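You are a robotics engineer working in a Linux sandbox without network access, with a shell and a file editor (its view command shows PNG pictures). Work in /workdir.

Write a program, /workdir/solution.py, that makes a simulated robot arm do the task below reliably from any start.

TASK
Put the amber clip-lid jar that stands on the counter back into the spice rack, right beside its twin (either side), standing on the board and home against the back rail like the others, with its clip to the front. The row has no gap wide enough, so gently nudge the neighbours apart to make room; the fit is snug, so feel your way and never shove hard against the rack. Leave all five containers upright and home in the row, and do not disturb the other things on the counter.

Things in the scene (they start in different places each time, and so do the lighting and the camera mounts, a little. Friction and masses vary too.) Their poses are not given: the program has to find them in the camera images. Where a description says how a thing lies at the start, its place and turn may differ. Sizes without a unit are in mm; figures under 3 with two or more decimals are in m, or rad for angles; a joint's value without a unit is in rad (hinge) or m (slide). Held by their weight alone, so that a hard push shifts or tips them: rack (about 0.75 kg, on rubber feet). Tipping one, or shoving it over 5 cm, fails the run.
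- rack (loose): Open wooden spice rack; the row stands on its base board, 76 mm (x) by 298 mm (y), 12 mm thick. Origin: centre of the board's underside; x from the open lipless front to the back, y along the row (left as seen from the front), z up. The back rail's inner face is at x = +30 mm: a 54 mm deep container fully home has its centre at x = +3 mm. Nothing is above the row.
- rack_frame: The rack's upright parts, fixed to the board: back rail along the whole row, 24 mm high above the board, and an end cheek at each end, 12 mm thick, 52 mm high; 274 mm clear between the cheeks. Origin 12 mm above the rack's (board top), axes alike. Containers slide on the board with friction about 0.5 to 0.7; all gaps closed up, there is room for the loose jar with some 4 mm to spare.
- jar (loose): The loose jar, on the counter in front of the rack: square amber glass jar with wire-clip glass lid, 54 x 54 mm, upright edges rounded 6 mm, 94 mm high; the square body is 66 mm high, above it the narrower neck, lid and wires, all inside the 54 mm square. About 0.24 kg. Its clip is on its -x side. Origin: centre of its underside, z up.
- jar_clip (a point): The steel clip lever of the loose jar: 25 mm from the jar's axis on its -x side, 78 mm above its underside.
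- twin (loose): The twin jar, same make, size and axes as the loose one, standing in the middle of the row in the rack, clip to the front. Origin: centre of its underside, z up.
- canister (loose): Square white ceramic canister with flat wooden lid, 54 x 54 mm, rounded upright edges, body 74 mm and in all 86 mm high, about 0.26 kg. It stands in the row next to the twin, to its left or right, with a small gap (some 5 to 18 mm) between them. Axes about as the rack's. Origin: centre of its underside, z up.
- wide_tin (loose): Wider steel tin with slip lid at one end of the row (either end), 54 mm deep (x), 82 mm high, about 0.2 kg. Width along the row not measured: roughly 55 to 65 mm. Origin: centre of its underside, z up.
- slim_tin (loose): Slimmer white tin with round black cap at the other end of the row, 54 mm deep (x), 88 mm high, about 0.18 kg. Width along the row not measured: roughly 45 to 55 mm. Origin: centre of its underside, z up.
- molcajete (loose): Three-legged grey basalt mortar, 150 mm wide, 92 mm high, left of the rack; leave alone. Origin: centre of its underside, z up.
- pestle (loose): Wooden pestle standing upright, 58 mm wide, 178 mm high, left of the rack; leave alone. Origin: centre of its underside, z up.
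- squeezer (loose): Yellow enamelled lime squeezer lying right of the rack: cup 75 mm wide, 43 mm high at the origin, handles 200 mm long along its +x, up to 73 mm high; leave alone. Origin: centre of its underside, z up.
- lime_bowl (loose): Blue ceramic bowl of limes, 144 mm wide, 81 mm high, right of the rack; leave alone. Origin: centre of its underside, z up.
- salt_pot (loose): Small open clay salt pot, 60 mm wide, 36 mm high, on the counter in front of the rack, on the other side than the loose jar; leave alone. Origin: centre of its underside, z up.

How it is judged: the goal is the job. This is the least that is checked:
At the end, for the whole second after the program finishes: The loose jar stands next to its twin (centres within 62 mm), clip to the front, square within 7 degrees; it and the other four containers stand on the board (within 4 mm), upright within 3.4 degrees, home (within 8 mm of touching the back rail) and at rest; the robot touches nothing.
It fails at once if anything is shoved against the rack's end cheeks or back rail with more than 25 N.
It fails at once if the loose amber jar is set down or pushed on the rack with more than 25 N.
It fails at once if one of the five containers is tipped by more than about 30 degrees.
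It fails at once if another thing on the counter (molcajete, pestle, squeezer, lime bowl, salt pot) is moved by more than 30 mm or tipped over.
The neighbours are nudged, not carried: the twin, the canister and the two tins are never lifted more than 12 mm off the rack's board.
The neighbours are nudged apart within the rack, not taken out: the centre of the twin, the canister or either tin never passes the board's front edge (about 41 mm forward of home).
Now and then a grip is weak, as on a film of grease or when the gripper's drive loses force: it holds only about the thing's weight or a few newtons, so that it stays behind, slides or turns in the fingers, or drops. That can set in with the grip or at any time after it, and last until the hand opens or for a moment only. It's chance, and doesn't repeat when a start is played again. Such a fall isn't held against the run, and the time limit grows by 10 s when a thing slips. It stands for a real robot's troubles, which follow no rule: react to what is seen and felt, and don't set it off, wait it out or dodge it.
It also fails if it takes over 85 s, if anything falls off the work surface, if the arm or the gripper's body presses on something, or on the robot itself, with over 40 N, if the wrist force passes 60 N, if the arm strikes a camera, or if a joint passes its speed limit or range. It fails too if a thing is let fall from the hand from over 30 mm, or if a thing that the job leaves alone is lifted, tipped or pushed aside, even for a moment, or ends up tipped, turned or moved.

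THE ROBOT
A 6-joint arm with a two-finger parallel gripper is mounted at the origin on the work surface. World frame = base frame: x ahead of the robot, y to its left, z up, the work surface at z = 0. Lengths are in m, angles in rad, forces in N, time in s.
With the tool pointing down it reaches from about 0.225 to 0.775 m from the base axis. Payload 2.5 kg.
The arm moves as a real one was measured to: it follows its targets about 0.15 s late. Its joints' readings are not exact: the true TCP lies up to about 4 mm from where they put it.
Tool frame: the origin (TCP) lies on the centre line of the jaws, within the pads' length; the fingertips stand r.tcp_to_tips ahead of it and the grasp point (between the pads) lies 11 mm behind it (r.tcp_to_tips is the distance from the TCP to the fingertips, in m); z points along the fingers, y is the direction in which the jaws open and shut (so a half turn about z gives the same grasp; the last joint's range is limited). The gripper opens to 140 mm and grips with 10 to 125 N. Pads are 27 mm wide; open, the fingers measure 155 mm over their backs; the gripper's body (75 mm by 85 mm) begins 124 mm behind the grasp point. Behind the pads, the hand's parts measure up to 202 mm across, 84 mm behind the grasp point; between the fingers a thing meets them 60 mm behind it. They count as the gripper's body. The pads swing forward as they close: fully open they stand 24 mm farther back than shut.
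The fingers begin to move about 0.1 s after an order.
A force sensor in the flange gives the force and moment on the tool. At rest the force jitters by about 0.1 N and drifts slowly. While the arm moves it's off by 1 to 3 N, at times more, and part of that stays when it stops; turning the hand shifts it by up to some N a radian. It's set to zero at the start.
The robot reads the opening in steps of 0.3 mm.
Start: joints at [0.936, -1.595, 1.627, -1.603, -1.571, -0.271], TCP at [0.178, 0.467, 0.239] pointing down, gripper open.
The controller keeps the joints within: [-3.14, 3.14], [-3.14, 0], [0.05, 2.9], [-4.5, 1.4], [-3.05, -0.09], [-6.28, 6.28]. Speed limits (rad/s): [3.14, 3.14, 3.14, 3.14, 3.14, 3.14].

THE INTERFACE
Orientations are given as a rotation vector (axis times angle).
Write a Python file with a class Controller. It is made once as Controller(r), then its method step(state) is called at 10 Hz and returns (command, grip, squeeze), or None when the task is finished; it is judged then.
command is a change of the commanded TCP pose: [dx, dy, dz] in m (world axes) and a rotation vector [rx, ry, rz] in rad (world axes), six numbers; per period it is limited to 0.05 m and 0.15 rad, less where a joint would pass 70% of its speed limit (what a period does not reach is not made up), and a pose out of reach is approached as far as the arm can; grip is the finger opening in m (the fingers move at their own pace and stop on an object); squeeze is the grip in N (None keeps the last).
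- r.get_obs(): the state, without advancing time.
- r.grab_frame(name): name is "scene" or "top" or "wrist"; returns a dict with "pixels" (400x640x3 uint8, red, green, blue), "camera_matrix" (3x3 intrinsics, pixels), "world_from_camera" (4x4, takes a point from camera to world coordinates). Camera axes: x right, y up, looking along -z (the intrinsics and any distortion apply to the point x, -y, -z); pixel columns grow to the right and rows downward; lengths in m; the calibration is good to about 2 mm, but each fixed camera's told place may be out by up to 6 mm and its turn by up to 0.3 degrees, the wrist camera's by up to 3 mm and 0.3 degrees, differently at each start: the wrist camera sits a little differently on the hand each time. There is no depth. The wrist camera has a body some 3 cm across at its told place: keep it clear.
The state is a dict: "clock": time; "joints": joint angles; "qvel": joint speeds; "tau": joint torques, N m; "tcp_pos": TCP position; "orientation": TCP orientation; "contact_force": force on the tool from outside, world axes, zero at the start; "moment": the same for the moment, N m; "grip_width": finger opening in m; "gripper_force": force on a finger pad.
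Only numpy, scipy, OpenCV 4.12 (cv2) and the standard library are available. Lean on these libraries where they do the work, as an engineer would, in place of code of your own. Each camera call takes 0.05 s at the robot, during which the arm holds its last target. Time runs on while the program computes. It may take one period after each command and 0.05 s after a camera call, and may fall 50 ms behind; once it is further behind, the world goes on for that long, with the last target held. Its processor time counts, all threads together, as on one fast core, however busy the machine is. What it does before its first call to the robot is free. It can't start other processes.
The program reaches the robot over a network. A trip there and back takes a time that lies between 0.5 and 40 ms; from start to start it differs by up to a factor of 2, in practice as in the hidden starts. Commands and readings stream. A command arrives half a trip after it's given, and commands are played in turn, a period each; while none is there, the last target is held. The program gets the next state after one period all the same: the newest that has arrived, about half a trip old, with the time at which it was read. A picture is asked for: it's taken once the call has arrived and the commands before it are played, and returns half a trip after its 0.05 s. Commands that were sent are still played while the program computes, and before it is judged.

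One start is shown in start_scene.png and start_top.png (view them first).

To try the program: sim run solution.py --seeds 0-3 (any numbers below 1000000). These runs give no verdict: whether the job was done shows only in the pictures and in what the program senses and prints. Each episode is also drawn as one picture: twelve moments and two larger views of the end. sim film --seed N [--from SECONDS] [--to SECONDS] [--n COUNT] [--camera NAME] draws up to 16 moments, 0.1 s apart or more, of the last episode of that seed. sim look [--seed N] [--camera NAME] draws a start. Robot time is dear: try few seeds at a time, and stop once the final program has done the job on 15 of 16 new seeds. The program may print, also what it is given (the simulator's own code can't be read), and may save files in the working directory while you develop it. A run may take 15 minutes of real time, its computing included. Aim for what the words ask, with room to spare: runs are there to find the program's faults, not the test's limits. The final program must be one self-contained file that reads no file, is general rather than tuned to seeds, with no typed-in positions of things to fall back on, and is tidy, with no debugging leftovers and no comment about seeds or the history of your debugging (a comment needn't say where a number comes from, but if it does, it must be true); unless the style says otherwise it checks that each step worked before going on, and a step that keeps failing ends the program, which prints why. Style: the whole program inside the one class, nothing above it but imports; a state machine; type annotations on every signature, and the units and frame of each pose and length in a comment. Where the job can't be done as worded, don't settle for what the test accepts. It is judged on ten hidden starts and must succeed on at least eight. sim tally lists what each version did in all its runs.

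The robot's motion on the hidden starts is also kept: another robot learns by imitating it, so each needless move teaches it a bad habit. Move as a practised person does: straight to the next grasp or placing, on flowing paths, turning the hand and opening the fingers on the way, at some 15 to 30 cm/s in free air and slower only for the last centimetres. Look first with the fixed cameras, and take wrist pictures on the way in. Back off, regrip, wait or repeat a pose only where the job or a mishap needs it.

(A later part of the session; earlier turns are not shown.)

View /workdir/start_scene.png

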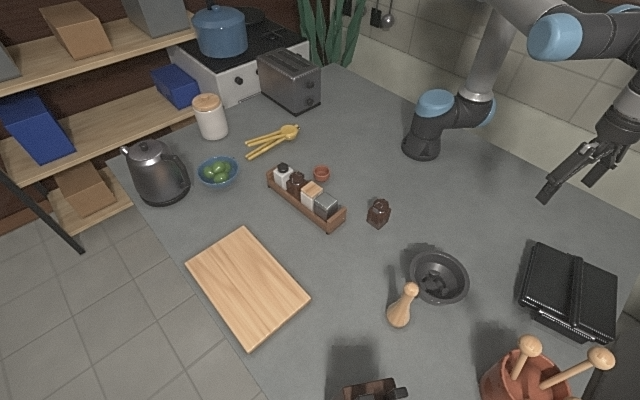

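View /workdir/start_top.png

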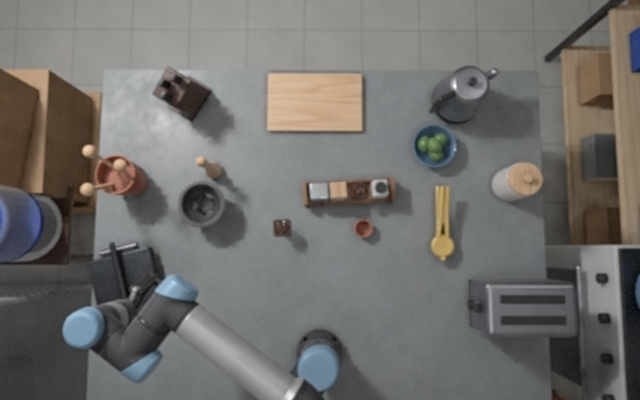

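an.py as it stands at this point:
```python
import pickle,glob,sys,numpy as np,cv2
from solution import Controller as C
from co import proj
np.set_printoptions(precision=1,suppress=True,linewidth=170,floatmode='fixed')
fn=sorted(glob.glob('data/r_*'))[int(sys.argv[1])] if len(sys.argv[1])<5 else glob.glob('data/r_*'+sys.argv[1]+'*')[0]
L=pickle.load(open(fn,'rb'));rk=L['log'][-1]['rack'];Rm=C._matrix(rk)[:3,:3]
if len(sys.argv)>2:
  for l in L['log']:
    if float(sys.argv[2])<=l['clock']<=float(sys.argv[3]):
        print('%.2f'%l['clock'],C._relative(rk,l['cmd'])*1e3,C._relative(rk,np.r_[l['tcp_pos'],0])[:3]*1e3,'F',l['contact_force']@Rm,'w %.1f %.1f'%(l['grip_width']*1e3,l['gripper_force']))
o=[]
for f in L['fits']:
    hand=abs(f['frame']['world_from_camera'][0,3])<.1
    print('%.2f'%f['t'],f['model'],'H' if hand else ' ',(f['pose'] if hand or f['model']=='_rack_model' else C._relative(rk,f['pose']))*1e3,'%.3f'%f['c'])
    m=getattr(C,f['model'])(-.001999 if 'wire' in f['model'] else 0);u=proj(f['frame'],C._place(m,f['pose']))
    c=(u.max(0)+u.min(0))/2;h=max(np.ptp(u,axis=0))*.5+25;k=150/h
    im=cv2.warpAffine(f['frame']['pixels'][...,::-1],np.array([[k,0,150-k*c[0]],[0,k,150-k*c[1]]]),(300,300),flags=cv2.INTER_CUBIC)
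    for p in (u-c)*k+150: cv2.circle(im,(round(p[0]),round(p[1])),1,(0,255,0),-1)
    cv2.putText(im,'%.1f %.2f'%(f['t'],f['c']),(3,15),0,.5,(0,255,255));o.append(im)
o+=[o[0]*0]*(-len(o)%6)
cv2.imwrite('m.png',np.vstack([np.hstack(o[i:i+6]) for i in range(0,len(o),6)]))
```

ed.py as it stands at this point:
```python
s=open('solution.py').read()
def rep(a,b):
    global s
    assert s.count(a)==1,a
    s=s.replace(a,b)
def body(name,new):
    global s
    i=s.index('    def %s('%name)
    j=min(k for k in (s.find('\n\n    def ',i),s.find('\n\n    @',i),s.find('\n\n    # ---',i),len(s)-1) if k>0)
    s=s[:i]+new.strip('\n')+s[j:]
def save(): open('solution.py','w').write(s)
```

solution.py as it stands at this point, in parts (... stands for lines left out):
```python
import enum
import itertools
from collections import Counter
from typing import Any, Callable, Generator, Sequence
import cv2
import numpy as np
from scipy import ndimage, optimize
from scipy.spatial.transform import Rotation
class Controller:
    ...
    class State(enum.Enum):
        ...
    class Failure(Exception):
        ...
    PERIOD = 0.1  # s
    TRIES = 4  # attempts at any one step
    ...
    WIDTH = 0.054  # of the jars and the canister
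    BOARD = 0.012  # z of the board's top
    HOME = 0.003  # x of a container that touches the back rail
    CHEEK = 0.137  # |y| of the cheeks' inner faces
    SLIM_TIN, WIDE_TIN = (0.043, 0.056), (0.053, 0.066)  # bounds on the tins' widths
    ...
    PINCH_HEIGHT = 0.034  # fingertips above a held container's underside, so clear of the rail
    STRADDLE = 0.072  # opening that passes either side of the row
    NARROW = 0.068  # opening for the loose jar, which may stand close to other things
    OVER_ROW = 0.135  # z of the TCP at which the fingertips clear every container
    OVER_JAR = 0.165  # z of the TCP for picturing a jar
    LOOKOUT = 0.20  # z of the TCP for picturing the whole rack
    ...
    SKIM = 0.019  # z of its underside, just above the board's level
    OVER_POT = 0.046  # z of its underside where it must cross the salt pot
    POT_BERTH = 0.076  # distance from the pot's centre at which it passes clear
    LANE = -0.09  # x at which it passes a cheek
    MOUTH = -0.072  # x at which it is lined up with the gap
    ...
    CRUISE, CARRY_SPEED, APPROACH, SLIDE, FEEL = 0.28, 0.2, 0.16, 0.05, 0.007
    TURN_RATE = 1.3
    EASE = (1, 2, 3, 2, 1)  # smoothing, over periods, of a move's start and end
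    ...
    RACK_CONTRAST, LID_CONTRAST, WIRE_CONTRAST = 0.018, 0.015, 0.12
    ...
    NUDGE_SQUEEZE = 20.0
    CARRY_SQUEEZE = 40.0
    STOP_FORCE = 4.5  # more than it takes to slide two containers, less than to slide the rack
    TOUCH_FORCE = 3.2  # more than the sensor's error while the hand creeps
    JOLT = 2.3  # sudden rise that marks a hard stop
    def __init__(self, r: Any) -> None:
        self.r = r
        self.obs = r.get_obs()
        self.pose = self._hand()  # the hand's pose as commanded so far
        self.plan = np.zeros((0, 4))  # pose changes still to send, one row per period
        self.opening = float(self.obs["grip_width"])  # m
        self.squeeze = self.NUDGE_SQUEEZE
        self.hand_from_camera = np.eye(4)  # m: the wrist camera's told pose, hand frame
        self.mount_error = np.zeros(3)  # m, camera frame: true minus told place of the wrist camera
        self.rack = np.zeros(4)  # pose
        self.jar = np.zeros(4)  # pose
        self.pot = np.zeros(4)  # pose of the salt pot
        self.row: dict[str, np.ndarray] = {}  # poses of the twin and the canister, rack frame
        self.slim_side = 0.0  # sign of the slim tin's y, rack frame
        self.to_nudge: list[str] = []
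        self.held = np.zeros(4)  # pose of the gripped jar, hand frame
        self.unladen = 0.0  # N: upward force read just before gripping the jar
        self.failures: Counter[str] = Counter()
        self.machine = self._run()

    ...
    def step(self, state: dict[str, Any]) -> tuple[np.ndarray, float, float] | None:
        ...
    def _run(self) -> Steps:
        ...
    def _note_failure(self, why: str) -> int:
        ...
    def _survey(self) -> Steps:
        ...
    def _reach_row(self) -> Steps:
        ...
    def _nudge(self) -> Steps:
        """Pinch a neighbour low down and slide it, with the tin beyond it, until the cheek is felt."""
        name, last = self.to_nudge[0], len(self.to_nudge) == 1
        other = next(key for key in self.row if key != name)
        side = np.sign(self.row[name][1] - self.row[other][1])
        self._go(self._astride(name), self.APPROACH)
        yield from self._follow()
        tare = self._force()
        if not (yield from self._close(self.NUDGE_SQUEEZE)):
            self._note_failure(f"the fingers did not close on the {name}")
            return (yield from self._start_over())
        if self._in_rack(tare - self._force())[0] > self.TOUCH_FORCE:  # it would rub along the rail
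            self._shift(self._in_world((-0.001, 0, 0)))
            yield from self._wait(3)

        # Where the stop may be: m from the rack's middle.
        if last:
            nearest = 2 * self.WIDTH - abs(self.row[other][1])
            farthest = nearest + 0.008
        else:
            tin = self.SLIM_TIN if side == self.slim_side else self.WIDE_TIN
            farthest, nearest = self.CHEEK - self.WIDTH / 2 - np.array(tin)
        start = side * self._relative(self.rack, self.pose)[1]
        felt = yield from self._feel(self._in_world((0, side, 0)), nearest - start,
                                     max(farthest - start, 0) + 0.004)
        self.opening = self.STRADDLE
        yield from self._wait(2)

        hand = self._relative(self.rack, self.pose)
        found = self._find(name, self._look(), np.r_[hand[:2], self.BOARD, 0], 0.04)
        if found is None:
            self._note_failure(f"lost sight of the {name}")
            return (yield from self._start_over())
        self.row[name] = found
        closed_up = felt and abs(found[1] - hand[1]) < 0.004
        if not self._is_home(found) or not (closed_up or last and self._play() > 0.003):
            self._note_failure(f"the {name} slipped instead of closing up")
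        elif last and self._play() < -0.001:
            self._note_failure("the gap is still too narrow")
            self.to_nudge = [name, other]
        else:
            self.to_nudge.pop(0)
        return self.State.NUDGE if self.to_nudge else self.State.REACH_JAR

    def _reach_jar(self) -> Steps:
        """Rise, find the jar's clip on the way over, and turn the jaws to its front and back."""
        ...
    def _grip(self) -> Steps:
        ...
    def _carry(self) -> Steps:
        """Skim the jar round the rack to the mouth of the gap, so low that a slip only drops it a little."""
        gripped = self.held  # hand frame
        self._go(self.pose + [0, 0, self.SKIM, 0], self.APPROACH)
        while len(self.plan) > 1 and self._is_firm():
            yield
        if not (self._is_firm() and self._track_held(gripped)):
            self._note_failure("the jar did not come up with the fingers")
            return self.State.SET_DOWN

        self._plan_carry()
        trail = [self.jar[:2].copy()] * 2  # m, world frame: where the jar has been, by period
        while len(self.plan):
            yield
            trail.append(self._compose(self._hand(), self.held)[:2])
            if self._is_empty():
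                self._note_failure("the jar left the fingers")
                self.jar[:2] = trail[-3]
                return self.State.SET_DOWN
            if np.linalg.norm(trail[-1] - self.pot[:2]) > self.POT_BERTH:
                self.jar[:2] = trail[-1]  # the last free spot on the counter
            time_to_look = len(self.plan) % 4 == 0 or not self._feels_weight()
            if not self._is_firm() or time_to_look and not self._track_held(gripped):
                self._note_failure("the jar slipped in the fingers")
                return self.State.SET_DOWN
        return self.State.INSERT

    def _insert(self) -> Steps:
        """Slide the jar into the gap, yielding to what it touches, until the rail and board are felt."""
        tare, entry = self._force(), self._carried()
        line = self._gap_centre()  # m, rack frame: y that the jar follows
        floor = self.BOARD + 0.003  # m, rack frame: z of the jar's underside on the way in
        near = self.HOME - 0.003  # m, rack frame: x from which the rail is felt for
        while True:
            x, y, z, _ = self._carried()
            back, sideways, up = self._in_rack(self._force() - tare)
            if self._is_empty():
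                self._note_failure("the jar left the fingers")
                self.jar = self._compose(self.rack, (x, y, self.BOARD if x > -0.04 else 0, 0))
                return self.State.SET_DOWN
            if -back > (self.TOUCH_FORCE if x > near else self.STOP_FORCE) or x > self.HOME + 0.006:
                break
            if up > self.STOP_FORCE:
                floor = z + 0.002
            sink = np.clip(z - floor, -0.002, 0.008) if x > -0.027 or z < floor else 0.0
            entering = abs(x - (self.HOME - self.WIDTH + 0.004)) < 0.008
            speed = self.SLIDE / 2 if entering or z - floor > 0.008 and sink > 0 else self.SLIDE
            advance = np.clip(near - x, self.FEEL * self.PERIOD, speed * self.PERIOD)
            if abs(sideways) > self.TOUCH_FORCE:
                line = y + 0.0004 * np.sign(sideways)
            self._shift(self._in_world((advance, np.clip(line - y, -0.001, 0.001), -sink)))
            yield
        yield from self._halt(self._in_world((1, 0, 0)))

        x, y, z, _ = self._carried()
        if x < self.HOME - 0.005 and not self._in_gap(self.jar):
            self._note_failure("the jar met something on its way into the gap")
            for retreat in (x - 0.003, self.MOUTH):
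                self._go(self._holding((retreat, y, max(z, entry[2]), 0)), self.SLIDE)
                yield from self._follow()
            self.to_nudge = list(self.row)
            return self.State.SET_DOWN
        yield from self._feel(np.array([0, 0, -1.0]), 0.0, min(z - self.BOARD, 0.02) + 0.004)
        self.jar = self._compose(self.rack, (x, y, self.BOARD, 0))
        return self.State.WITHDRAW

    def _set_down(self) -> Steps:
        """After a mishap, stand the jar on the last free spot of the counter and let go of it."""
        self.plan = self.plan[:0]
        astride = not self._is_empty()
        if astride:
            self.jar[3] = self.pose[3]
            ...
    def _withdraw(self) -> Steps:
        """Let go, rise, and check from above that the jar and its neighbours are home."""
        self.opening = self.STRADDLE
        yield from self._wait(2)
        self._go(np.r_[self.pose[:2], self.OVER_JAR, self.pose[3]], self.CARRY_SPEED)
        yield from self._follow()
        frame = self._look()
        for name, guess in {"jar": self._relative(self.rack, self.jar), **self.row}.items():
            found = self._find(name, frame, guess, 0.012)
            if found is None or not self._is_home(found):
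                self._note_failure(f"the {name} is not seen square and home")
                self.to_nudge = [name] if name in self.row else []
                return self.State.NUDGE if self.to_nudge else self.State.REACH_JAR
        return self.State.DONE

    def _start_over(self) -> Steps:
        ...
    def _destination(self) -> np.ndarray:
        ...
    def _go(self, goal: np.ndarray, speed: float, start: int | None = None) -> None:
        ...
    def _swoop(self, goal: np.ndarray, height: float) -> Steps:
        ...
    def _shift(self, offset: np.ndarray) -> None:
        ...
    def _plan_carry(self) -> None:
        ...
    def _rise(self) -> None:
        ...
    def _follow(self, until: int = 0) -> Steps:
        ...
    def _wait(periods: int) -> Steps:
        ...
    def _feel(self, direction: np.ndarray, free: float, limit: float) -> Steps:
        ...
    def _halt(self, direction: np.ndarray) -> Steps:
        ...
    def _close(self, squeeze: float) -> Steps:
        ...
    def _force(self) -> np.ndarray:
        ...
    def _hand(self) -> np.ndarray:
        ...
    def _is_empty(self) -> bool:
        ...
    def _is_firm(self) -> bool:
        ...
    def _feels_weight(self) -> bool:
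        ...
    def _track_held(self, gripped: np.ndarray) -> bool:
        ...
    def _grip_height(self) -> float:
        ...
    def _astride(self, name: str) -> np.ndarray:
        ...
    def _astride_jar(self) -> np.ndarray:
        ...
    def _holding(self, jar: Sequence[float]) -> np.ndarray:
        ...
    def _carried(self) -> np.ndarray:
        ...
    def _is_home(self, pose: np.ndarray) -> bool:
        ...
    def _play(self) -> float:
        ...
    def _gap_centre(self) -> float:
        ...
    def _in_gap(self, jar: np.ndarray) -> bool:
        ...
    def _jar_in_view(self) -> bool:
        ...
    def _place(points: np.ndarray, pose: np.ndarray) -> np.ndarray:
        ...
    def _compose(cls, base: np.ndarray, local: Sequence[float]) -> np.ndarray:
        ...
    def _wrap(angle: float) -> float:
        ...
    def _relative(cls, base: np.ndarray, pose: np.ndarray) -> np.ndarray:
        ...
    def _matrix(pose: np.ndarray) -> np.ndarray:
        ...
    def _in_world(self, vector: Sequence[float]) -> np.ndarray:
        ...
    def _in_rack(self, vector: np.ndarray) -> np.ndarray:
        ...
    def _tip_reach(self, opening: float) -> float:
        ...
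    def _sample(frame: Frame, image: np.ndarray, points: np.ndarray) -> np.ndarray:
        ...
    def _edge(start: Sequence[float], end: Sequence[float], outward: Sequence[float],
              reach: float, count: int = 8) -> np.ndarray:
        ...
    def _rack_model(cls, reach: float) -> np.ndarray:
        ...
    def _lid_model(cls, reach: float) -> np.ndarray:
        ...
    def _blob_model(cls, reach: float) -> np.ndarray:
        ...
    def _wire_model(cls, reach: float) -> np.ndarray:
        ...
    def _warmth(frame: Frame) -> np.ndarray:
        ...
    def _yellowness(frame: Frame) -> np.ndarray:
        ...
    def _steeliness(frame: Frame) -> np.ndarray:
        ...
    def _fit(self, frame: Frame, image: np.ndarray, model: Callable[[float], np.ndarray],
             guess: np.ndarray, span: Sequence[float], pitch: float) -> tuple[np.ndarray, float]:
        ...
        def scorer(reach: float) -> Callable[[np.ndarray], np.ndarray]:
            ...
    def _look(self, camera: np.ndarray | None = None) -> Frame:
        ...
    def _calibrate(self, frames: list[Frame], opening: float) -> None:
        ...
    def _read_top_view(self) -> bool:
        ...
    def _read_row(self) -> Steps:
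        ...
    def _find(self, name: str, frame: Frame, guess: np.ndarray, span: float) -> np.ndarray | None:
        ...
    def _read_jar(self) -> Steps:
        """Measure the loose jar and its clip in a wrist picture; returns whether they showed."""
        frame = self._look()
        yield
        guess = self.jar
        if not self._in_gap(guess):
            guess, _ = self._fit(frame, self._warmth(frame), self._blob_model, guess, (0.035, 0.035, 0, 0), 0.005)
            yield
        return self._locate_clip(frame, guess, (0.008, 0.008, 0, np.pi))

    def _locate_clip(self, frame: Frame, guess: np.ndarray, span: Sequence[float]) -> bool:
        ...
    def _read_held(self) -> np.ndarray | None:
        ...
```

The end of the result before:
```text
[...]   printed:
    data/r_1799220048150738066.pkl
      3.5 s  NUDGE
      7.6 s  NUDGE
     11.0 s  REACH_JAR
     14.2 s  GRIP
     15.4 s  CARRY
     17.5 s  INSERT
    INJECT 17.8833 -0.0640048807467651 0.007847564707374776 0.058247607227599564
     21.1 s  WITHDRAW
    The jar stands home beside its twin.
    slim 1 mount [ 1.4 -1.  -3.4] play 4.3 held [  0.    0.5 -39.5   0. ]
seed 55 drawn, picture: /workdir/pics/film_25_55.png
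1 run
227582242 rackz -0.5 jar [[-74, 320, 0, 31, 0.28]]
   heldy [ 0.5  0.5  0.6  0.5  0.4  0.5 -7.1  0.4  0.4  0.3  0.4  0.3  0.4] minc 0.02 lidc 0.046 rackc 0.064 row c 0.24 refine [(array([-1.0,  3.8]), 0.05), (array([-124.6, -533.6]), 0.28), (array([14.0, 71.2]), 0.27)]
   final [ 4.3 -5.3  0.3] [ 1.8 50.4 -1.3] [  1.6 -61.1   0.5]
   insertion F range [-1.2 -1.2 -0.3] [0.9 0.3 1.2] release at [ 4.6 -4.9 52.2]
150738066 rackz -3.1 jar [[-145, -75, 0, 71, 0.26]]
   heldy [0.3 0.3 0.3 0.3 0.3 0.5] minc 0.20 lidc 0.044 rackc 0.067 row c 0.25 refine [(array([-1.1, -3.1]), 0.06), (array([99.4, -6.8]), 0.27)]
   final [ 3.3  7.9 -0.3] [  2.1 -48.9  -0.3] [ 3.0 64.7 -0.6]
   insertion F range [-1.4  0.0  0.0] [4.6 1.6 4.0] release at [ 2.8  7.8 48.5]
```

```bash
cd /workdir; python3 an.py 150738066 17.6 21.3 | grep F;  python3 an.py 227582242 16.4 18.3 | grep F; sim film --seed 79 --from 16.4 --to 18.6 --n 12 --camera scene
```

View /workdir/m.png

```text
17.68 [-62.0   7.8  58.5   0.0] [-72.0   7.7  58.3] F [-0.9  1.0 -2.9] w 52.8 42.0
17.78 [-57.0   7.8  58.5   0.0] [-68.6   7.8  58.3] F [-0.2  0.4 -1.9] w 52.8 42.0
17.88 [-52.0   7.8  58.5   0.0] [-64.0   7.8  58.2] F [-0.9 -0.3 -2.7] w 52.8 42.0
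17.98 [-49.5   7.8  58.5   0.0] [-59.1   7.8  58.3] F [-0.6 -0.1 -2.0] w 52.8 42.0
18.08 [-47.0   7.8  58.5   0.0] [-54.3   7.8  58.5] F [4.0 0.7 2.0] w 54.1 42.0
18.18 [-44.5   7.8  58.5   0.0] [-50.9   7.8  58.5] F [-1.1  0.3  0.5] w 54.1 42.0
18.28 [-42.0   7.8  58.5   0.0] [-48.1   7.8  58.5] F [-0.7  1.4  0.0] w 54.1 42.0
18.38 [-39.5   7.8  58.5   0.0] [-45.5   7.8  58.5] F [-0.1  0.5  0.8] w 54.1 42.0
18.48 [-37.0   7.8  58.5   0.0] [-43.0   7.8  58.5] F [-1.0  0.4 -0.1] w 54.1 42.0
18.58 [-32.0   7.8  58.5   0.0] [-40.5   7.8  58.6] F [-1.4  0.2  1.1] w 54.1 42.0
18.68 [-27.0   7.8  58.5   0.0] [-37.7   7.8  58.6] F [-2.0  1.3 -0.7] w 54.1 42.0
18.78 [-22.0   7.8  58.5   0.0] [-33.6   7.8  58.6] F [0.0 1.4 0.4] w 54.1 42.0
18.88 [-17.0   7.8  54.5   0.0] [-28.9   7.8  58.6] F [-0.4  0.8 -0.0] w 54.1 42.0
18.98 [-12.0   7.8  54.5   0.0] [-23.9   7.8  58.1] F [-0.4  0.9  1.5] w 54.1 42.0
19.08 [-7.0  7.8 54.5  0.0] [-18.9   7.8  56.1] F [-1.3  1.3  0.2] w 54.1 42.0
19.18 [-2.0  7.8 54.5  0.0] [-14.0   7.8  54.9] F [-1.0  1.3 -0.4] w 54.1 42.0
19.28 [ 0.0  7.8 54.5  0.0] [-9.0  7.8 54.7] F [-0.3  1.5  1.3] w 54.1 42.0
19.38 [ 0.7  7.8 54.5  0.0] [-4.3  7.8 54.6] F [-0.6  0.8  0.8] w 54.1 42.0
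19.48 [ 1.4  7.8 54.5  0.0] [-1.4  7.8 54.5] F [0.6 0.2 0.6] w 54.1 42.0
19.58 [ 2.1  7.8 54.5  0.0] [ 0.1  7.8 54.5] F [-0.4  0.6  0.7] w 54.1 42.0
19.68 [ 2.8  7.8 54.5  0.0] [ 1.0  7.8 54.5] F [-0.4  0.7  0.8] w 54.1 42.0
19.78 [ 3.5  7.8 54.5  0.0] [ 1.8  7.8 54.5] F [-0.9  0.7  0.4] w 54.1 42.0
19.88 [ 4.2  7.8 54.5  0.0] [ 2.5  7.8 54.5] F [-0.2  0.7  0.5] w 54.1 42.0
19.98 [ 2.8  7.8 54.5  0.0] [ 3.1  7.8 54.5] F [-3.8  0.8  3.4] w 54.1 42.0
20.08 [ 2.8  7.8 53.8  0.0] [ 3.2  7.8 54.5] F [-6.1  0.2  4.4] w 54.1 42.0
20.18 [ 2.8  7.8 53.1  0.0] [ 3.0  7.8 54.5] F [-2.0  0.3  1.9] w 54.1 42.0
20.28 [ 2.8  7.8 52.4  0.0] [ 2.9  7.8 54.1] F [-0.6  0.5  0.3] w 54.1 42.0
20.38 [ 2.8  7.8 51.7  0.0] [ 2.8  7.8 53.4] F [-0.7  0.9  0.0] w 54.1 42.0
20.48 [ 2.8  7.8 51.0  0.0] [ 2.8  7.8 52.7] F [-0.7  0.8  0.4] w 54.1 42.0
20.58 [ 2.8  7.8 50.3  0.0] [ 2.8  7.8 52.0] F [0.0 0.4 0.7] w 54.1 42.0
20.68 [ 2.8  7.8 49.6  0.0] [ 2.8  7.8 51.4] F [0.0 0.1 0.4] w 54.1 42.0
20.78 [ 2.8  7.8 48.9  0.0] [ 2.8  7.8 50.7] F [0.2 0.9 0.5] w 54.1 42.0
20.88 [ 2.8  7.8 48.2  0.0] [ 2.8  7.8 49.9] F [0.6 0.3 0.7] w 54.1 42.0
20.98 [ 2.8  7.8 47.5  0.0] [ 2.8  7.8 49.3] F [0.2 0.5 0.1] w 54.1 42.0
21.08 [ 2.8  7.8 47.5  0.0] [ 2.8  7.8 48.5] F [0.2 0.9 0.8] w 54.1 42.0
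21.18 [ 2.8  7.8 47.5  0.0] [ 2.8  7.8 47.9] F [0.6 1.3 0.7] w 54.1 0.1
21.28 [ 2.8  7.8 49.5  0.0] [ 2.8  7.8 47.6] F [-0.0  0.6  0.5] w 71.7 0.0
16.44 [-90.2 127.7  79.5   0.0] [-91.5 169.8  63.5] F [-0.8  1.1 -3.0] w 52.8 42.0
16.54 [-88.9 109.2  84.0   0.0] [-91.0 152.5  69.5] F [-1.1  1.2 -2.6] w 52.8 42.0
16.64 [-86.7  90.4  85.5   0.0] [-90.2 134.5  76.3] F [ 0.4  0.5 -2.9] w 52.8 42.0
16.79 [-84.0  71.4  85.5   0.0] [-88.8 111.8  82.7] F [ 0.5  1.8 -2.7] w 52.8 42.0
16.89 [-81.0  52.3  85.5   0.0] [-87.0  96.3  84.7] F [-1.1  1.8 -0.6] w 54.1 42.0
16.99 [-81.2  54.0  85.5   0.0] [-84.6  78.3  85.3] F [-1.2  2.4  0.3] w 54.1 42.0
17.14 [-81.9  58.9  85.5   0.0] [-81.6  57.4  85.5] F [ 0.1 -0.0  0.0] w 54.1 42.0
17.24 [-83.2  68.8  85.5   0.0] [-81.4  55.2  85.5] F [-0.7  1.0 -0.4] w 54.1 42.0
17.34 [-84.8  80.3  85.5   0.0] [-81.8  58.3  85.5] F [-0.2 -0.5  0.5] w 54.1 42.0
17.44 [-86.1  90.2  85.5   0.0] [-82.8  66.0  85.5] F [ 0.6 -0.9 -0.6] w 54.1 42.0
17.54 [-86.7  95.1  85.5   0.0] [-84.1  76.1  85.5] F [0.1 0.1 0.2] w 54.1 42.0
17.64 [-87.0  96.7  85.5   0.0] [-85.4  85.7  85.5] F [-1.7  1.3  1.6] w 54.1 42.0
17.74 [-87.0  96.7  85.5   0.0] [-86.3  92.1  85.6] F [-0.5  0.8 -0.1] w 54.1 42.0
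17.84 [-87.0  96.7  85.5   0.0] [-86.7  95.3  85.6] F [-0.1  0.5  0.2] w 54.1 42.0
17.94 [-87.0  96.7  84.8   0.0] [-86.9  96.4  85.5] F [-0.4  0.3 -0.2] w 54.1 42.0
18.04 [-87.0  96.7  84.1   0.0] [-86.9  96.6  85.5] F [-0.6  0.6  0.2] w 54.1 42.0
18.14 [-87.0  96.7  83.4   0.0] [-87.0  96.7  85.0] F [0.1 0.5 0.1] w 54.1 42.0
18.24 [-87.0  96.7  82.7   0.0] [-86.9  96.7  84.4] F [0.2 0.7 0.0] w 54.1 42.0
picture: /workdir/pics/part_0_79.png
```

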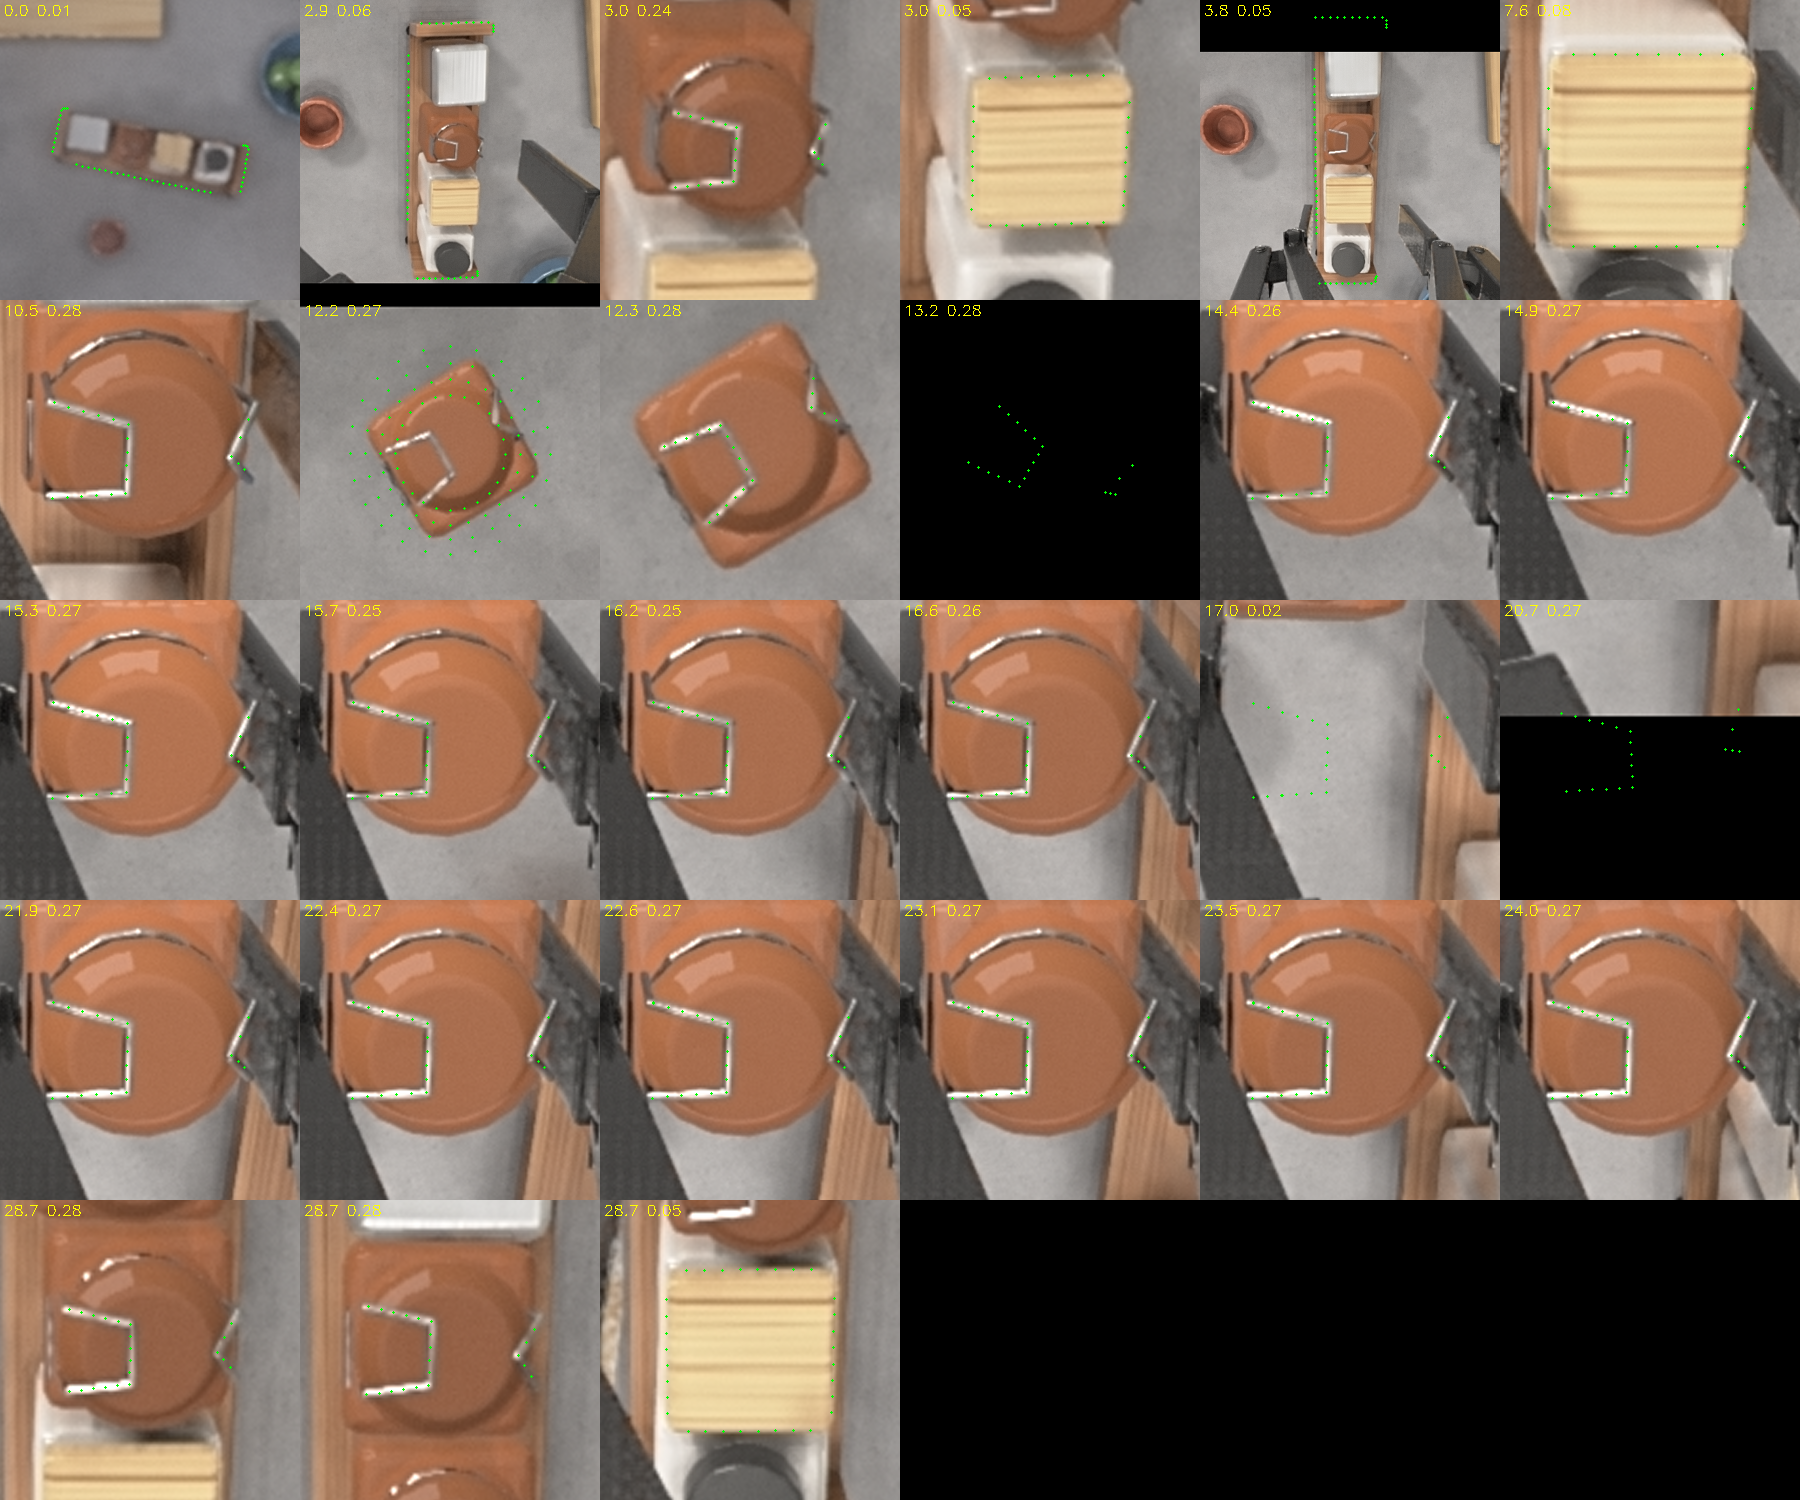

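```bash
cd /workdir; python3 - <<'E'
from ed import *
rep('''                return self.State.NUDGE if self.to_nudge else self.State.REACH_JAR
        return self.State.DONE''','''                return self.State.NUDGE if self.to_nudge else self.State.REACH_JAR
            print(f"{name}: x {1000 * found[0]:.1f} mm, y {1000 * found[1]:.1f} mm, "
                  f"turned {np.degrees(found[3]):.1f} degrees in the rack")
        return self.State.DONE''')
save()
E
awk 'length>112{print FILENAME": "FNR": "length}' solution.py; python3 -m pyflakes solution.py 2>&1 | head -3; sed -n 288,565p solution.py
```

```text
solution.py: 809: 114
        """Slide the jar into the gap, yielding to what it touches, until the rail and board are felt."""
        tare, entry = self._force(), self._carried()
        line = self._gap_centre()  # m, rack frame: y that the jar follows
        floor = self.BOARD + 0.003  # m, rack frame: z of the jar's underside on the way in
        near = self.HOME - 0.003  # m, rack frame: x from which the rail is felt for
        while True:
            x, y, z, _ = self._carried()
            back, sideways, up = self._in_rack(self._force() - tare)
            if self._is_empty():
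                self._note_failure("the jar left the fingers")
                self.jar = self._compose(self.rack, (x, y, self.BOARD if x > -0.04 else 0, 0))
                return self.State.SET_DOWN
            if -back > (self.TOUCH_FORCE if x > near else self.STOP_FORCE) or x > self.HOME + 0.006:
                break
            if up > self.STOP_FORCE:
                floor = z + 0.002
            sink = np.clip(z - floor, -0.002, 0.008) if x > -0.027 or z < floor else 0.0
            entering = abs(x - (self.HOME - self.WIDTH + 0.004)) < 0.008
            speed = self.SLIDE / 2 if entering or z - floor > 0.008 and sink > 0 else self.SLIDE
            advance = np.clip(near - x, self.FEEL * self.PERIOD, speed * self.PERIOD)
            if abs(sideways) > self.TOUCH_FORCE:
                line = y + 0.0004 * np.sign(sideways)
            self._shift(self._in_world((advance, np.clip(line - y, -0.001, 0.001), -sink)))
            yield
        yield from self._halt(self._in_world((1, 0, 0)))

        x, y, z, _ = self._carried()
        if x < self.HOME - 0.005 and not self._in_gap(self.jar):
            self._note_failure("the jar met something on its way into the gap")
            for retreat in (x - 0.003, self.MOUTH):
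                self._go(self._holding((retreat, y, max(z, entry[2]), 0)), self.SLIDE)
                yield from self._follow()
            self.to_nudge = list(self.row)
            return self.State.SET_DOWN
        yield from self._feel(np.array([0, 0, -1.0]), 0.0, min(z - self.BOARD, 0.02) + 0.004)
        self.jar = self._compose(self.rack, (x, y, self.BOARD, 0))
        return self.State.WITHDRAW

    def _set_down(self) -> Steps:
        """After a mishap, stand the jar on the last free spot of the counter and let go of it."""
        self.plan = self.plan[:0]
        astride = not self._is_empty()
        if astride:
            self.jar[3] = self.pose[3]
            self._go(np.r_[self.jar[:2], self.pose[2:]], self.APPROACH)
            yield from self._follow()
            yield from self._wait(2)
            height = self._carried()[2]
            if self._feels_weight() or height > self.SKIM + 0.003:  # else it stands there already
                yield from self._feel(np.array([0, 0, -1.0]), 0.0, height + 0.003)
        self.opening = self.NARROW
        yield from self._wait(4)
        if self.to_nudge:
            return (yield from self._start_over())
        if astride and self._locate_clip(self._look(), self.jar, (0.004, 0.014, 0, 0.15)):
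            return self.State.GRIP
        return self.State.REACH_JAR

    def _withdraw(self) -> Steps:
        """Let go, rise, and check from above that the jar and its neighbours are home."""
        self.opening = self.STRADDLE
        yield from self._wait(2)
        self._go(np.r_[self.pose[:2], self.OVER_JAR, self.pose[3]], self.CARRY_SPEED)
        yield from self._follow()
        frame = self._look()
        for name, guess in {"jar": self._relative(self.rack, self.jar), **self.row}.items():
            found = self._find(name, frame, guess, 0.012)
            if found is None or not self._is_home(found):
                self._note_failure(f"the {name} is not seen square and home")
                self.to_nudge = [name] if name in self.row else []
                return self.State.NUDGE if self.to_nudge else self.State.REACH_JAR
            print(f"{name}: x {1000 * found[0]:.1f} mm, y {1000 * found[1]:.1f} mm, "
                  f"turned {np.degrees(found[3]):.1f} degrees in the rack")
        return self.State.DONE

    def _start_over(self) -> Steps:
        """Let go and rise for a fresh look at the row."""
        self.opening = self.STRADDLE
        yield from self._wait(2)
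        self._rise()
        self._go(self._compose(self.rack, (0, 0, self.LOOKOUT, 0)), self.CRUISE)
        yield from self._follow()
        return self.State.REACH_ROW

    # ------------------------------------------------------------------ motion

    def _destination(self) -> np.ndarray:
        """The hand's pose once the plan has been sent."""
        return self.pose + self.plan.sum(axis=0)

    def _go(self, goal: np.ndarray, speed: float, start: int | None = None) -> None:
        """Plan a move to a pose at a speed (m/s).

        It is blended into the end of the plan, or laid over the plan from `start` periods ahead.
        """
        change = goal - self._destination()
        change[3] = self._wrap(change[3])
        if np.allclose(change, 0, atol=1e-5):
            return
        seconds = max(np.linalg.norm(change[:3]) / speed, abs(change[3]) / self.TURN_RATE)
        profile = np.convolve(np.ones(int(seconds / self.PERIOD) + 1), self.EASE)
        first = max(0, len(self.plan) - len(self.EASE) + 1 if start is None else start)
        self.plan = np.pad(self.plan, ((0, max(0, first + len(profile) - len(self.plan))), (0, 0)))
        self.plan[first:first + len(profile)] += np.outer(profile / profile.sum(), change)

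    def _swoop(self, goal: np.ndarray, height: float) -> Steps:
        """Curve down to a pose by way of a z (m) above it; returns when only the descent is left."""
        self._go(np.r_[goal[:2], height, goal[3]], self.APPROACH, start=0)
        lining_up = len(self.plan)
        self._go(goal, self.APPROACH)
        yield from self._wait(lining_up)

    def _shift(self, offset: np.ndarray) -> None:
        """Replace the plan by one period's move (m, world axes)."""
        self.plan = np.r_[offset, 0][None]

    def _plan_carry(self) -> None:
        """Plan the lifted jar's way to the gap: wide of the cheeks, turning as it goes, over the pot."""
        x, y, _, yaw = self._relative(self.rack, self.jar)
        mouth = (self.MOUTH, self._gap_centre())
        path = []  # m, rack frame
        if abs(y) > self.CHEEK:
            if x > self.LANE:
                path.append((self.LANE - 0.005, y - np.sign(y) * 0.01))
            share = 0.11 / abs(y)
            path.append((min(self.LANE, self.MOUTH + share * (x - self.MOUTH)), share * y))
        length = np.linalg.norm(np.diff([(x, y), *path, mouth], axis=0), axis=1).sum()
        speed = length / max(length / self.CARRY_SPEED, abs(yaw) / self.TURN_RATE)  # ends with the turn
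        for point in (*path, mouth):
            self._go(self._holding((*point, self.SKIM, yaw)), speed)
        self._go(self._holding((*mouth, self.SKIM, 0)), self.CARRY_SPEED, start=0)
        track = self.pose[:2] + np.cumsum(self.plan[:, :2], axis=0)
        over_pot = np.flatnonzero(np.linalg.norm(track - self.pot[:2], axis=1) < self.POT_BERTH)
        if len(over_pot):
            start = over_pot[0] - 6  # periods: be up in time, holding back if the pot is that close
            self.plan = np.pad(self.plan, ((max(0, -start), 0), (0, 0)))
            self._go(self._holding((*mouth, self.OVER_POT, 0)), self.APPROACH, start=start)

    def _rise(self) -> None:
        """Plan a move straight up until the fingers are clear of every container."""
        self._go(np.r_[self.pose[:2], max(self.pose[2], self.OVER_ROW), self.pose[3]], self.CARRY_SPEED)

    def _follow(self, until: int = 0) -> Steps:
        """Send the plan until only so many periods of it are left."""
        while len(self.plan) > until:
            yield

    @staticmethod
    def _wait(periods: int) -> Steps:
        for _ in range(periods):
            yield

    def _feel(self, direction: np.ndarray, free: float, limit: float) -> Steps:
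        """Move along a world direction until a stop is felt; returns whether one was.

        The first `free` m are covered briskly, the rest, up to `limit` m, at a creep.
        """
        tare, gone, resistance = self._force(), 0.0, [0.0]
        while gone < limit:
            stride = np.clip((free - gone) / 2, self.FEEL * self.PERIOD, self.SLIDE * self.PERIOD)
            gone += stride
            self._shift(direction * stride)
            yield
            force = (tare - self._force()) @ direction
            jolt = gone > free and len(resistance) > 3 and force > np.median(resistance[-5:]) + self.JOLT
            if jolt or force > self.STOP_FORCE:
                yield from self._halt(direction)
                return True
            resistance.append(force)
        return False

    def _halt(self, direction: np.ndarray) -> Steps:
        """Take back what the command leads the arm by along a world direction, easing the contact."""
        lead = (self.pose[:3] - self.obs["tcp_pos"]) @ direction
        self._shift(-(lead + 0.0003) * direction)
        yield

    def _close(self, squeeze: float) -> Steps:
        """Close the fingers with a force; returns whether they stopped at a container's width."""
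        yield
        self.opening, self.squeeze = self.WIDTH - 0.012, squeeze
        yield from self._wait(4)
        return abs(self.obs["grip_width"] - self.WIDTH) < 0.003

    # ------------------------------------------------------------------ what is known

    def _force(self) -> np.ndarray:
        """The force on the tool, world axes."""
        return np.array(self.obs["contact_force"])

    def _hand(self) -> np.ndarray:
        """The hand's pose as the arm reports it."""
        turn = Rotation.from_rotvec(self.obs["orientation"]).as_matrix()
        return np.r_[self.obs["tcp_pos"], np.arctan2(turn[1, 1], turn[0, 1])]

    def _is_empty(self) -> bool:
        """Whether the fingers have closed past a container's width."""
        return self.obs["grip_width"] < self.WIDTH - 0.004

    def _is_firm(self) -> bool:
        """Whether the pads press with most of the force asked for."""
        return self.obs["gripper_force"] > self.squeeze / 2

    def _feels_weight(self) -> bool:
        """Whether the jar's weight hangs from the hand."""
        return self._force()[2] < self.unladen - 0.7

    def _track_held(self, gripped: np.ndarray) -> bool:
        """Picture the jar in the hand; returns whether it still has about the pose it was gripped at."""
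        held = self._read_held()
        if held is None or abs(held[1] - gripped[1]) > 0.0016:
            return False
        self.held = held
        return True

    def _grip_height(self) -> float:
        """Height (m) of the TCP above the underside of a container that is gripped."""
        return self.PINCH_HEIGHT + self._tip_reach(self.WIDTH)

    def _astride(self, name: str) -> np.ndarray:
        """The hand's pose for pinching a neighbour, just short of the rail."""
        return self._compose(self.rack, (self.HOME - 0.0013, self.row[name][1],
                                         self.BOARD + self._grip_height(), 0))

    def _astride_jar(self) -> np.ndarray:
        """The hand's pose for gripping the loose jar."""
        return self.jar + [0, 0, self._grip_height(), 0]

    def _holding(self, jar: Sequence[float]) -> np.ndarray:
        """The hand's pose that puts the gripped jar at a pose given in the rack frame."""
        return self._compose(self._compose(self.rack, jar), -self.held)

    def _carried(self) -> np.ndarray:
        """The gripped jar's commanded pose, rack frame."""
        return self._relative(self.rack, self._compose(self.pose, self.held))

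    def _is_home(self, pose: np.ndarray) -> bool:
        """Whether a container at this pose (rack frame) is square and at the rail."""
        return pose[0] > self.HOME - 0.005 and abs(pose[3]) < 0.08

    def _play(self) -> float:
        """By how much (m) the gap is wider than the jar."""
        return abs(self.row["twin"][1] - self.row["canister"][1]) - 2 * self.WIDTH

    def _gap_centre(self) -> float:
        """The middle of the gap: y (m), rack frame."""
        return (self.row["twin"][1] + self.row["canister"][1]) / 2

    def _in_gap(self, jar: np.ndarray) -> bool:
        """Whether a jar at this pose stands on the board, between the neighbours."""
        x, y, _, _ = self._relative(self.rack, jar)
        return x > -0.04 and abs(y - self._gap_centre()) < 0.01

    def _jar_in_view(self) -> bool:
        """Whether the wrist camera should see the jar's lid, between or beyond the fingers."""
        x, y, z, _ = self._relative(self._hand(), self.jar)  # m, hand frame
        between, beyond = abs(x - 0.012) < 0.025 and -0.08 < y < 0.11, abs(x) < 0.13 and 0.05 < y < 0.11
        return z < -0.135 and (between or beyond)

    # ------------------------------------------------------------------ geometry

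    @staticmethod
    def _place(points: np.ndarray, pose: np.ndarray) -> np.ndarray:
        """Points (n, 3; m) of a thing's frame in the frame of its pose (4) or poses (k, 4)."""
        x, y, z, yaw = np.moveaxis(pose[..., None], -2, 0)
        cos, sin = np.cos(yaw), np.sin(yaw)
        px, py, pz = points[:, :3].T
        return np.stack([x + cos * px - sin * py, y + sin * px + cos * py, z + pz], axis=-1)

    @classmethod
    def _compose(cls, base: np.ndarray, local: Sequence[float]) -> np.ndarray:
        """The world pose of a pose given in the frame of base."""
        return np.r_[cls._place(np.array([local]), base)[0], base[3] + local[3]]

    @staticmethod
    def _wrap(angle: float) -> float:
        """An angle (rad) brought within half a turn of zero."""
        return (angle + np.pi) % (2 * np.pi) - np.pi
```

```bash
cd /workdir; python3 - <<'E'
from ed import *
body('_insert','''
    def _insert(self) -> Steps:
        """Slide the jar into the gap, yielding to what it touches, until the rail and board are felt."""
        tare, height = self._force(), self._carried()[2]
        line = self._gap_centre()  # m, rack frame: y that the jar follows
        floor = self.BOARD + 0.003  # m, rack frame: z of the jar's underside on the way in
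        near = self.HOME - 0.003  # m, rack frame: x from which the rail is felt for
        while self._carried()[0] < near - 1e-6:
            x, y, z, _ = self._carried()
            back, sideways, up = self._in_rack(self._force() - tare)
            if self._is_empty():
                self._note_failure("the jar left the fingers")
                self.jar = self._compose(self.rack, (x, y, self.BOARD if x > -0.04 else 0, 0))
                return self.State.SET_DOWN
            if -back > self.STOP_FORCE:
                self._note_failure("the jar met something on its way into the gap")
                yield from self._halt(self._in_world((1, 0, 0)))
                for retreat in (self._carried()[0] - 0.003, self.MOUTH):
                    self._go(self._holding((retreat, y, max(z, height, self.SKIM), 0)), self.SLIDE)
                    yield from self._follow()
                self.to_nudge = list(self.row)
                return self.State.SET_DOWN
            if up > self.STOP_FORCE:
                floor = z + 0.002
            if abs(sideways) > self.TOUCH_FORCE:
                line = y + 0.0004 * np.sign(sideways)
            past_pot = x > -0.027
            sink = np.clip(z - floor, -0.002, 0.008 if past_pot else 0.0)
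            entering = abs(x - (self.HOME - self.WIDTH + 0.004)) < 0.008  # corner against corner
            speed = self.SLIDE / 2 if entering or past_pot and z - floor > 0.008 else self.SLIDE
            advance = min(near - x, speed * self.PERIOD)
            self._shift(self._in_world((advance, np.clip(line - y, -0.001, 0.001), -sink)))
            yield

        yield from self._feel(self._in_world((1, 0, 0)), 0.0, 0.009)
        x, y, z, _ = self._carried()
        yield from self._feel(np.array([0, 0, -1.0]), 0.0, min(z - self.BOARD, 0.02) + 0.004)
        self.jar = self._compose(self.rack, (x, y, self.BOARD, 0))
        return self.State.WITHDRAW
''')
rep('''            if np.linalg.norm(trail[-1] - self.pot[:2]) > self.POT_BERTH:
                self.jar[:2] = trail[-1]  # the last free spot on the counter
''','''            if np.linalg.norm(trail[-1] - self.pot[:2]) > self.POT_BERTH:
                self.jar[:2] = self.free_spot = trail[-1]
''')
rep("self.jar[:2] = self.free_spot = trail[-1]","self.free_spot = trail[-1]")
rep("        self._plan_carry()\n","        self._plan_carry()\n")
rep("        gripped = self.held  # hand frame\n","        gripped = self.held  # hand frame\n        self.free_spot = self.jar[:2].copy()\n")
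rep("        self.unladen = 0.0","        self.free_spot = np.zeros(2)  # m: x, y where the jar last had bare counter below it\n        self.unladen = 0.0")
rep('''            self.jar[3] = self.pose[3]
            self._go(np.r_[self.jar[:2], self.pose[2:]]''','''            self.jar = np.r_[self.free_spot, self.rack[2], self.pose[3]]
            self._go(np.r_[self.free_spot, self.pose[2:]]''')
body('_follow','''
    def _follow(self) -> Steps:
        """Send the rest of the plan."""
        while len(self.plan):
            yield
''')
rep('''            guess, _ = self._fit(frame, self._warmth(frame), self._blob_model, guess, (0.035, 0.035, 0, 0), 0.005)''','''            guess, _ = self._fit(frame, self._warmth(frame), self._blob_model, guess,
                                 (0.035, 0.035, 0, 0), 0.005)''')
save()
E
python3 -c "import solution"; sim run solution.py --seeds 2000-2007 | tee v1.log | grep -v "SURVEY\|s  REACH\|s  NUDGE\|s  GRIP\|s  CARRY\|s  INSERT\|s  WITHDRAW\|printed"
```

```text
seed 2000: ran (25.48 s)
  peaks (forces smoothed over 0.04 s; joint_speed as a share of its limit): {'wrist_N': 9.06, 'joint_speed': 0.42}
    jar: x 2.7 mm, y -5.4 mm, turned 0.9 degrees in the rack
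    twin: x 2.0 mm, y -61.9 mm, turned -0.1 degrees in the rack
    canister: x 1.9 mm, y 50.7 mm, turned -0.1 degrees in the rack
    The jar stands home beside its twin.
seed 2001: ran (27.96 s)
  peaks (forces smoothed over 0.04 s; joint_speed as a share of its limit): {'wrist_N': 10.56, 'joint_speed': 0.38}
      8.1 s  the twin slipped instead of closing up
     10.6 s  the twin slipped instead of closing up
    jar: x 3.4 mm, y -4.7 mm, turned -0.1 degrees in the rack
    twin: x 1.8 mm, y 51.4 mm, turned -0.2 degrees in the rack
    canister: x 2.2 mm, y -60.6 mm, turned 0.1 degrees in the rack
    The jar stands home beside its twin.
seed 2002: ran (26.89 s)
  peaks (forces smoothed over 0.04 s; joint_speed as a share of its limit): {'wrist_N': 8.74, 'joint_speed': 0.34}
     14.5 s  the jar slipped in the fingers
     14.5 s  SET_DOWN
    jar: x 3.2 mm, y -4.9 mm, turned 0.8 degrees in the rack
    twin: x 2.0 mm, y -60.8 mm, turned -1.8 degrees in the rack
    canister: x 2.5 mm, y 51.7 mm, turned -0.0 degrees in the rack
    The jar stands home beside its twin.
seed 2003: ran (22.59 s)
  peaks (forces smoothed over 0.04 s; joint_speed as a share of its limit): {'wrist_N': 13.11, 'joint_speed': 0.4}
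    jar: x 3.3 mm, y -6.8 mm, turned 0.4 degrees in the rack
    twin: x 1.6 mm, y -62.2 mm, turned 0.4 degrees in the rack
    canister: x 3.1 mm, y 49.6 mm, turned -0.3 degrees in the rack
    The jar stands home beside its twin.
seed 2004: ran (23.3 s)
  peaks (forces smoothed over 0.04 s; joint_speed as a share of its limit): {'wrist_N': 11.09, 'joint_speed': 0.4}
    jar: x 3.2 mm, y -5.0 mm, turned -0.7 degrees in the rack
    twin: x 1.6 mm, y 51.0 mm, turned 0.6 degrees in the rack
    canister: x 1.9 mm, y -61.0 mm, turned -0.1 degrees in the rack
    The jar stands home beside its twin.
seed 2005: ran (22.7 s)
  peaks (forces smoothed over 0.04 s; joint_speed as a share of its limit): {'wrist_N': 11.42, 'joint_speed': 0.45}
    jar: x 3.9 mm, y 7.0 mm, turned -0.3 degrees in the rack
    twin: x 2.3 mm, y -49.9 mm, turned -0.7 degrees in the rack
    canister: x 3.1 mm, y 63.4 mm, turned 0.1 degrees in the rack
    The jar stands home beside its twin.
seed 2006: ran (21.18 s)
  peaks (forces smoothed over 0.04 s; joint_speed as a share of its limit): {'wrist_N': 11.75, 'joint_speed': 0.24}
    jar: x 4.2 mm, y -5.0 mm, turned 0.4 degrees in the rack
    twin: x 2.0 mm, y -61.0 mm, turned -0.7 degrees in the rack
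    canister: x 2.2 mm, y 51.2 mm, turned -0.8 degrees in the rack
    The jar stands home beside its twin.
seed 2007: ran (23.04 s)
  peaks (forces smoothed over 0.04 s; joint_speed as a share of its limit): {'wrist_N': 14.09, 'joint_speed': 0.36}
    jar: x 4.1 mm, y 7.3 mm, turned -0.1 degrees in the rack
    twin: x 2.0 mm, y 63.7 mm, turned 0.4 degrees in the rack
    canister: x 3.0 mm, y -48.3 mm, turned -1.0 degrees in the rack
    The jar stands home beside its twin.
seed 2000 drawn, picture: /workdir/pics/film_33_2000.png
seed 2001 drawn, picture: /workdir/pics/film_33_2001.png
seed 2002 drawn, picture: /workdir/pics/film_33_2002.png
seed 2003 drawn, picture: /workdir/pics/film_33_2003.png
seed 2004 drawn, picture: /workdir/pics/film_33_2004.png
seed 2005 drawn, picture: /workdir/pics/film_33_2005.png
seed 2006 drawn, picture: /workdir/pics/film_33_2006.png
seed 2007 drawn, picture: /workdir/pics/film_33_2007.png
8 run
```

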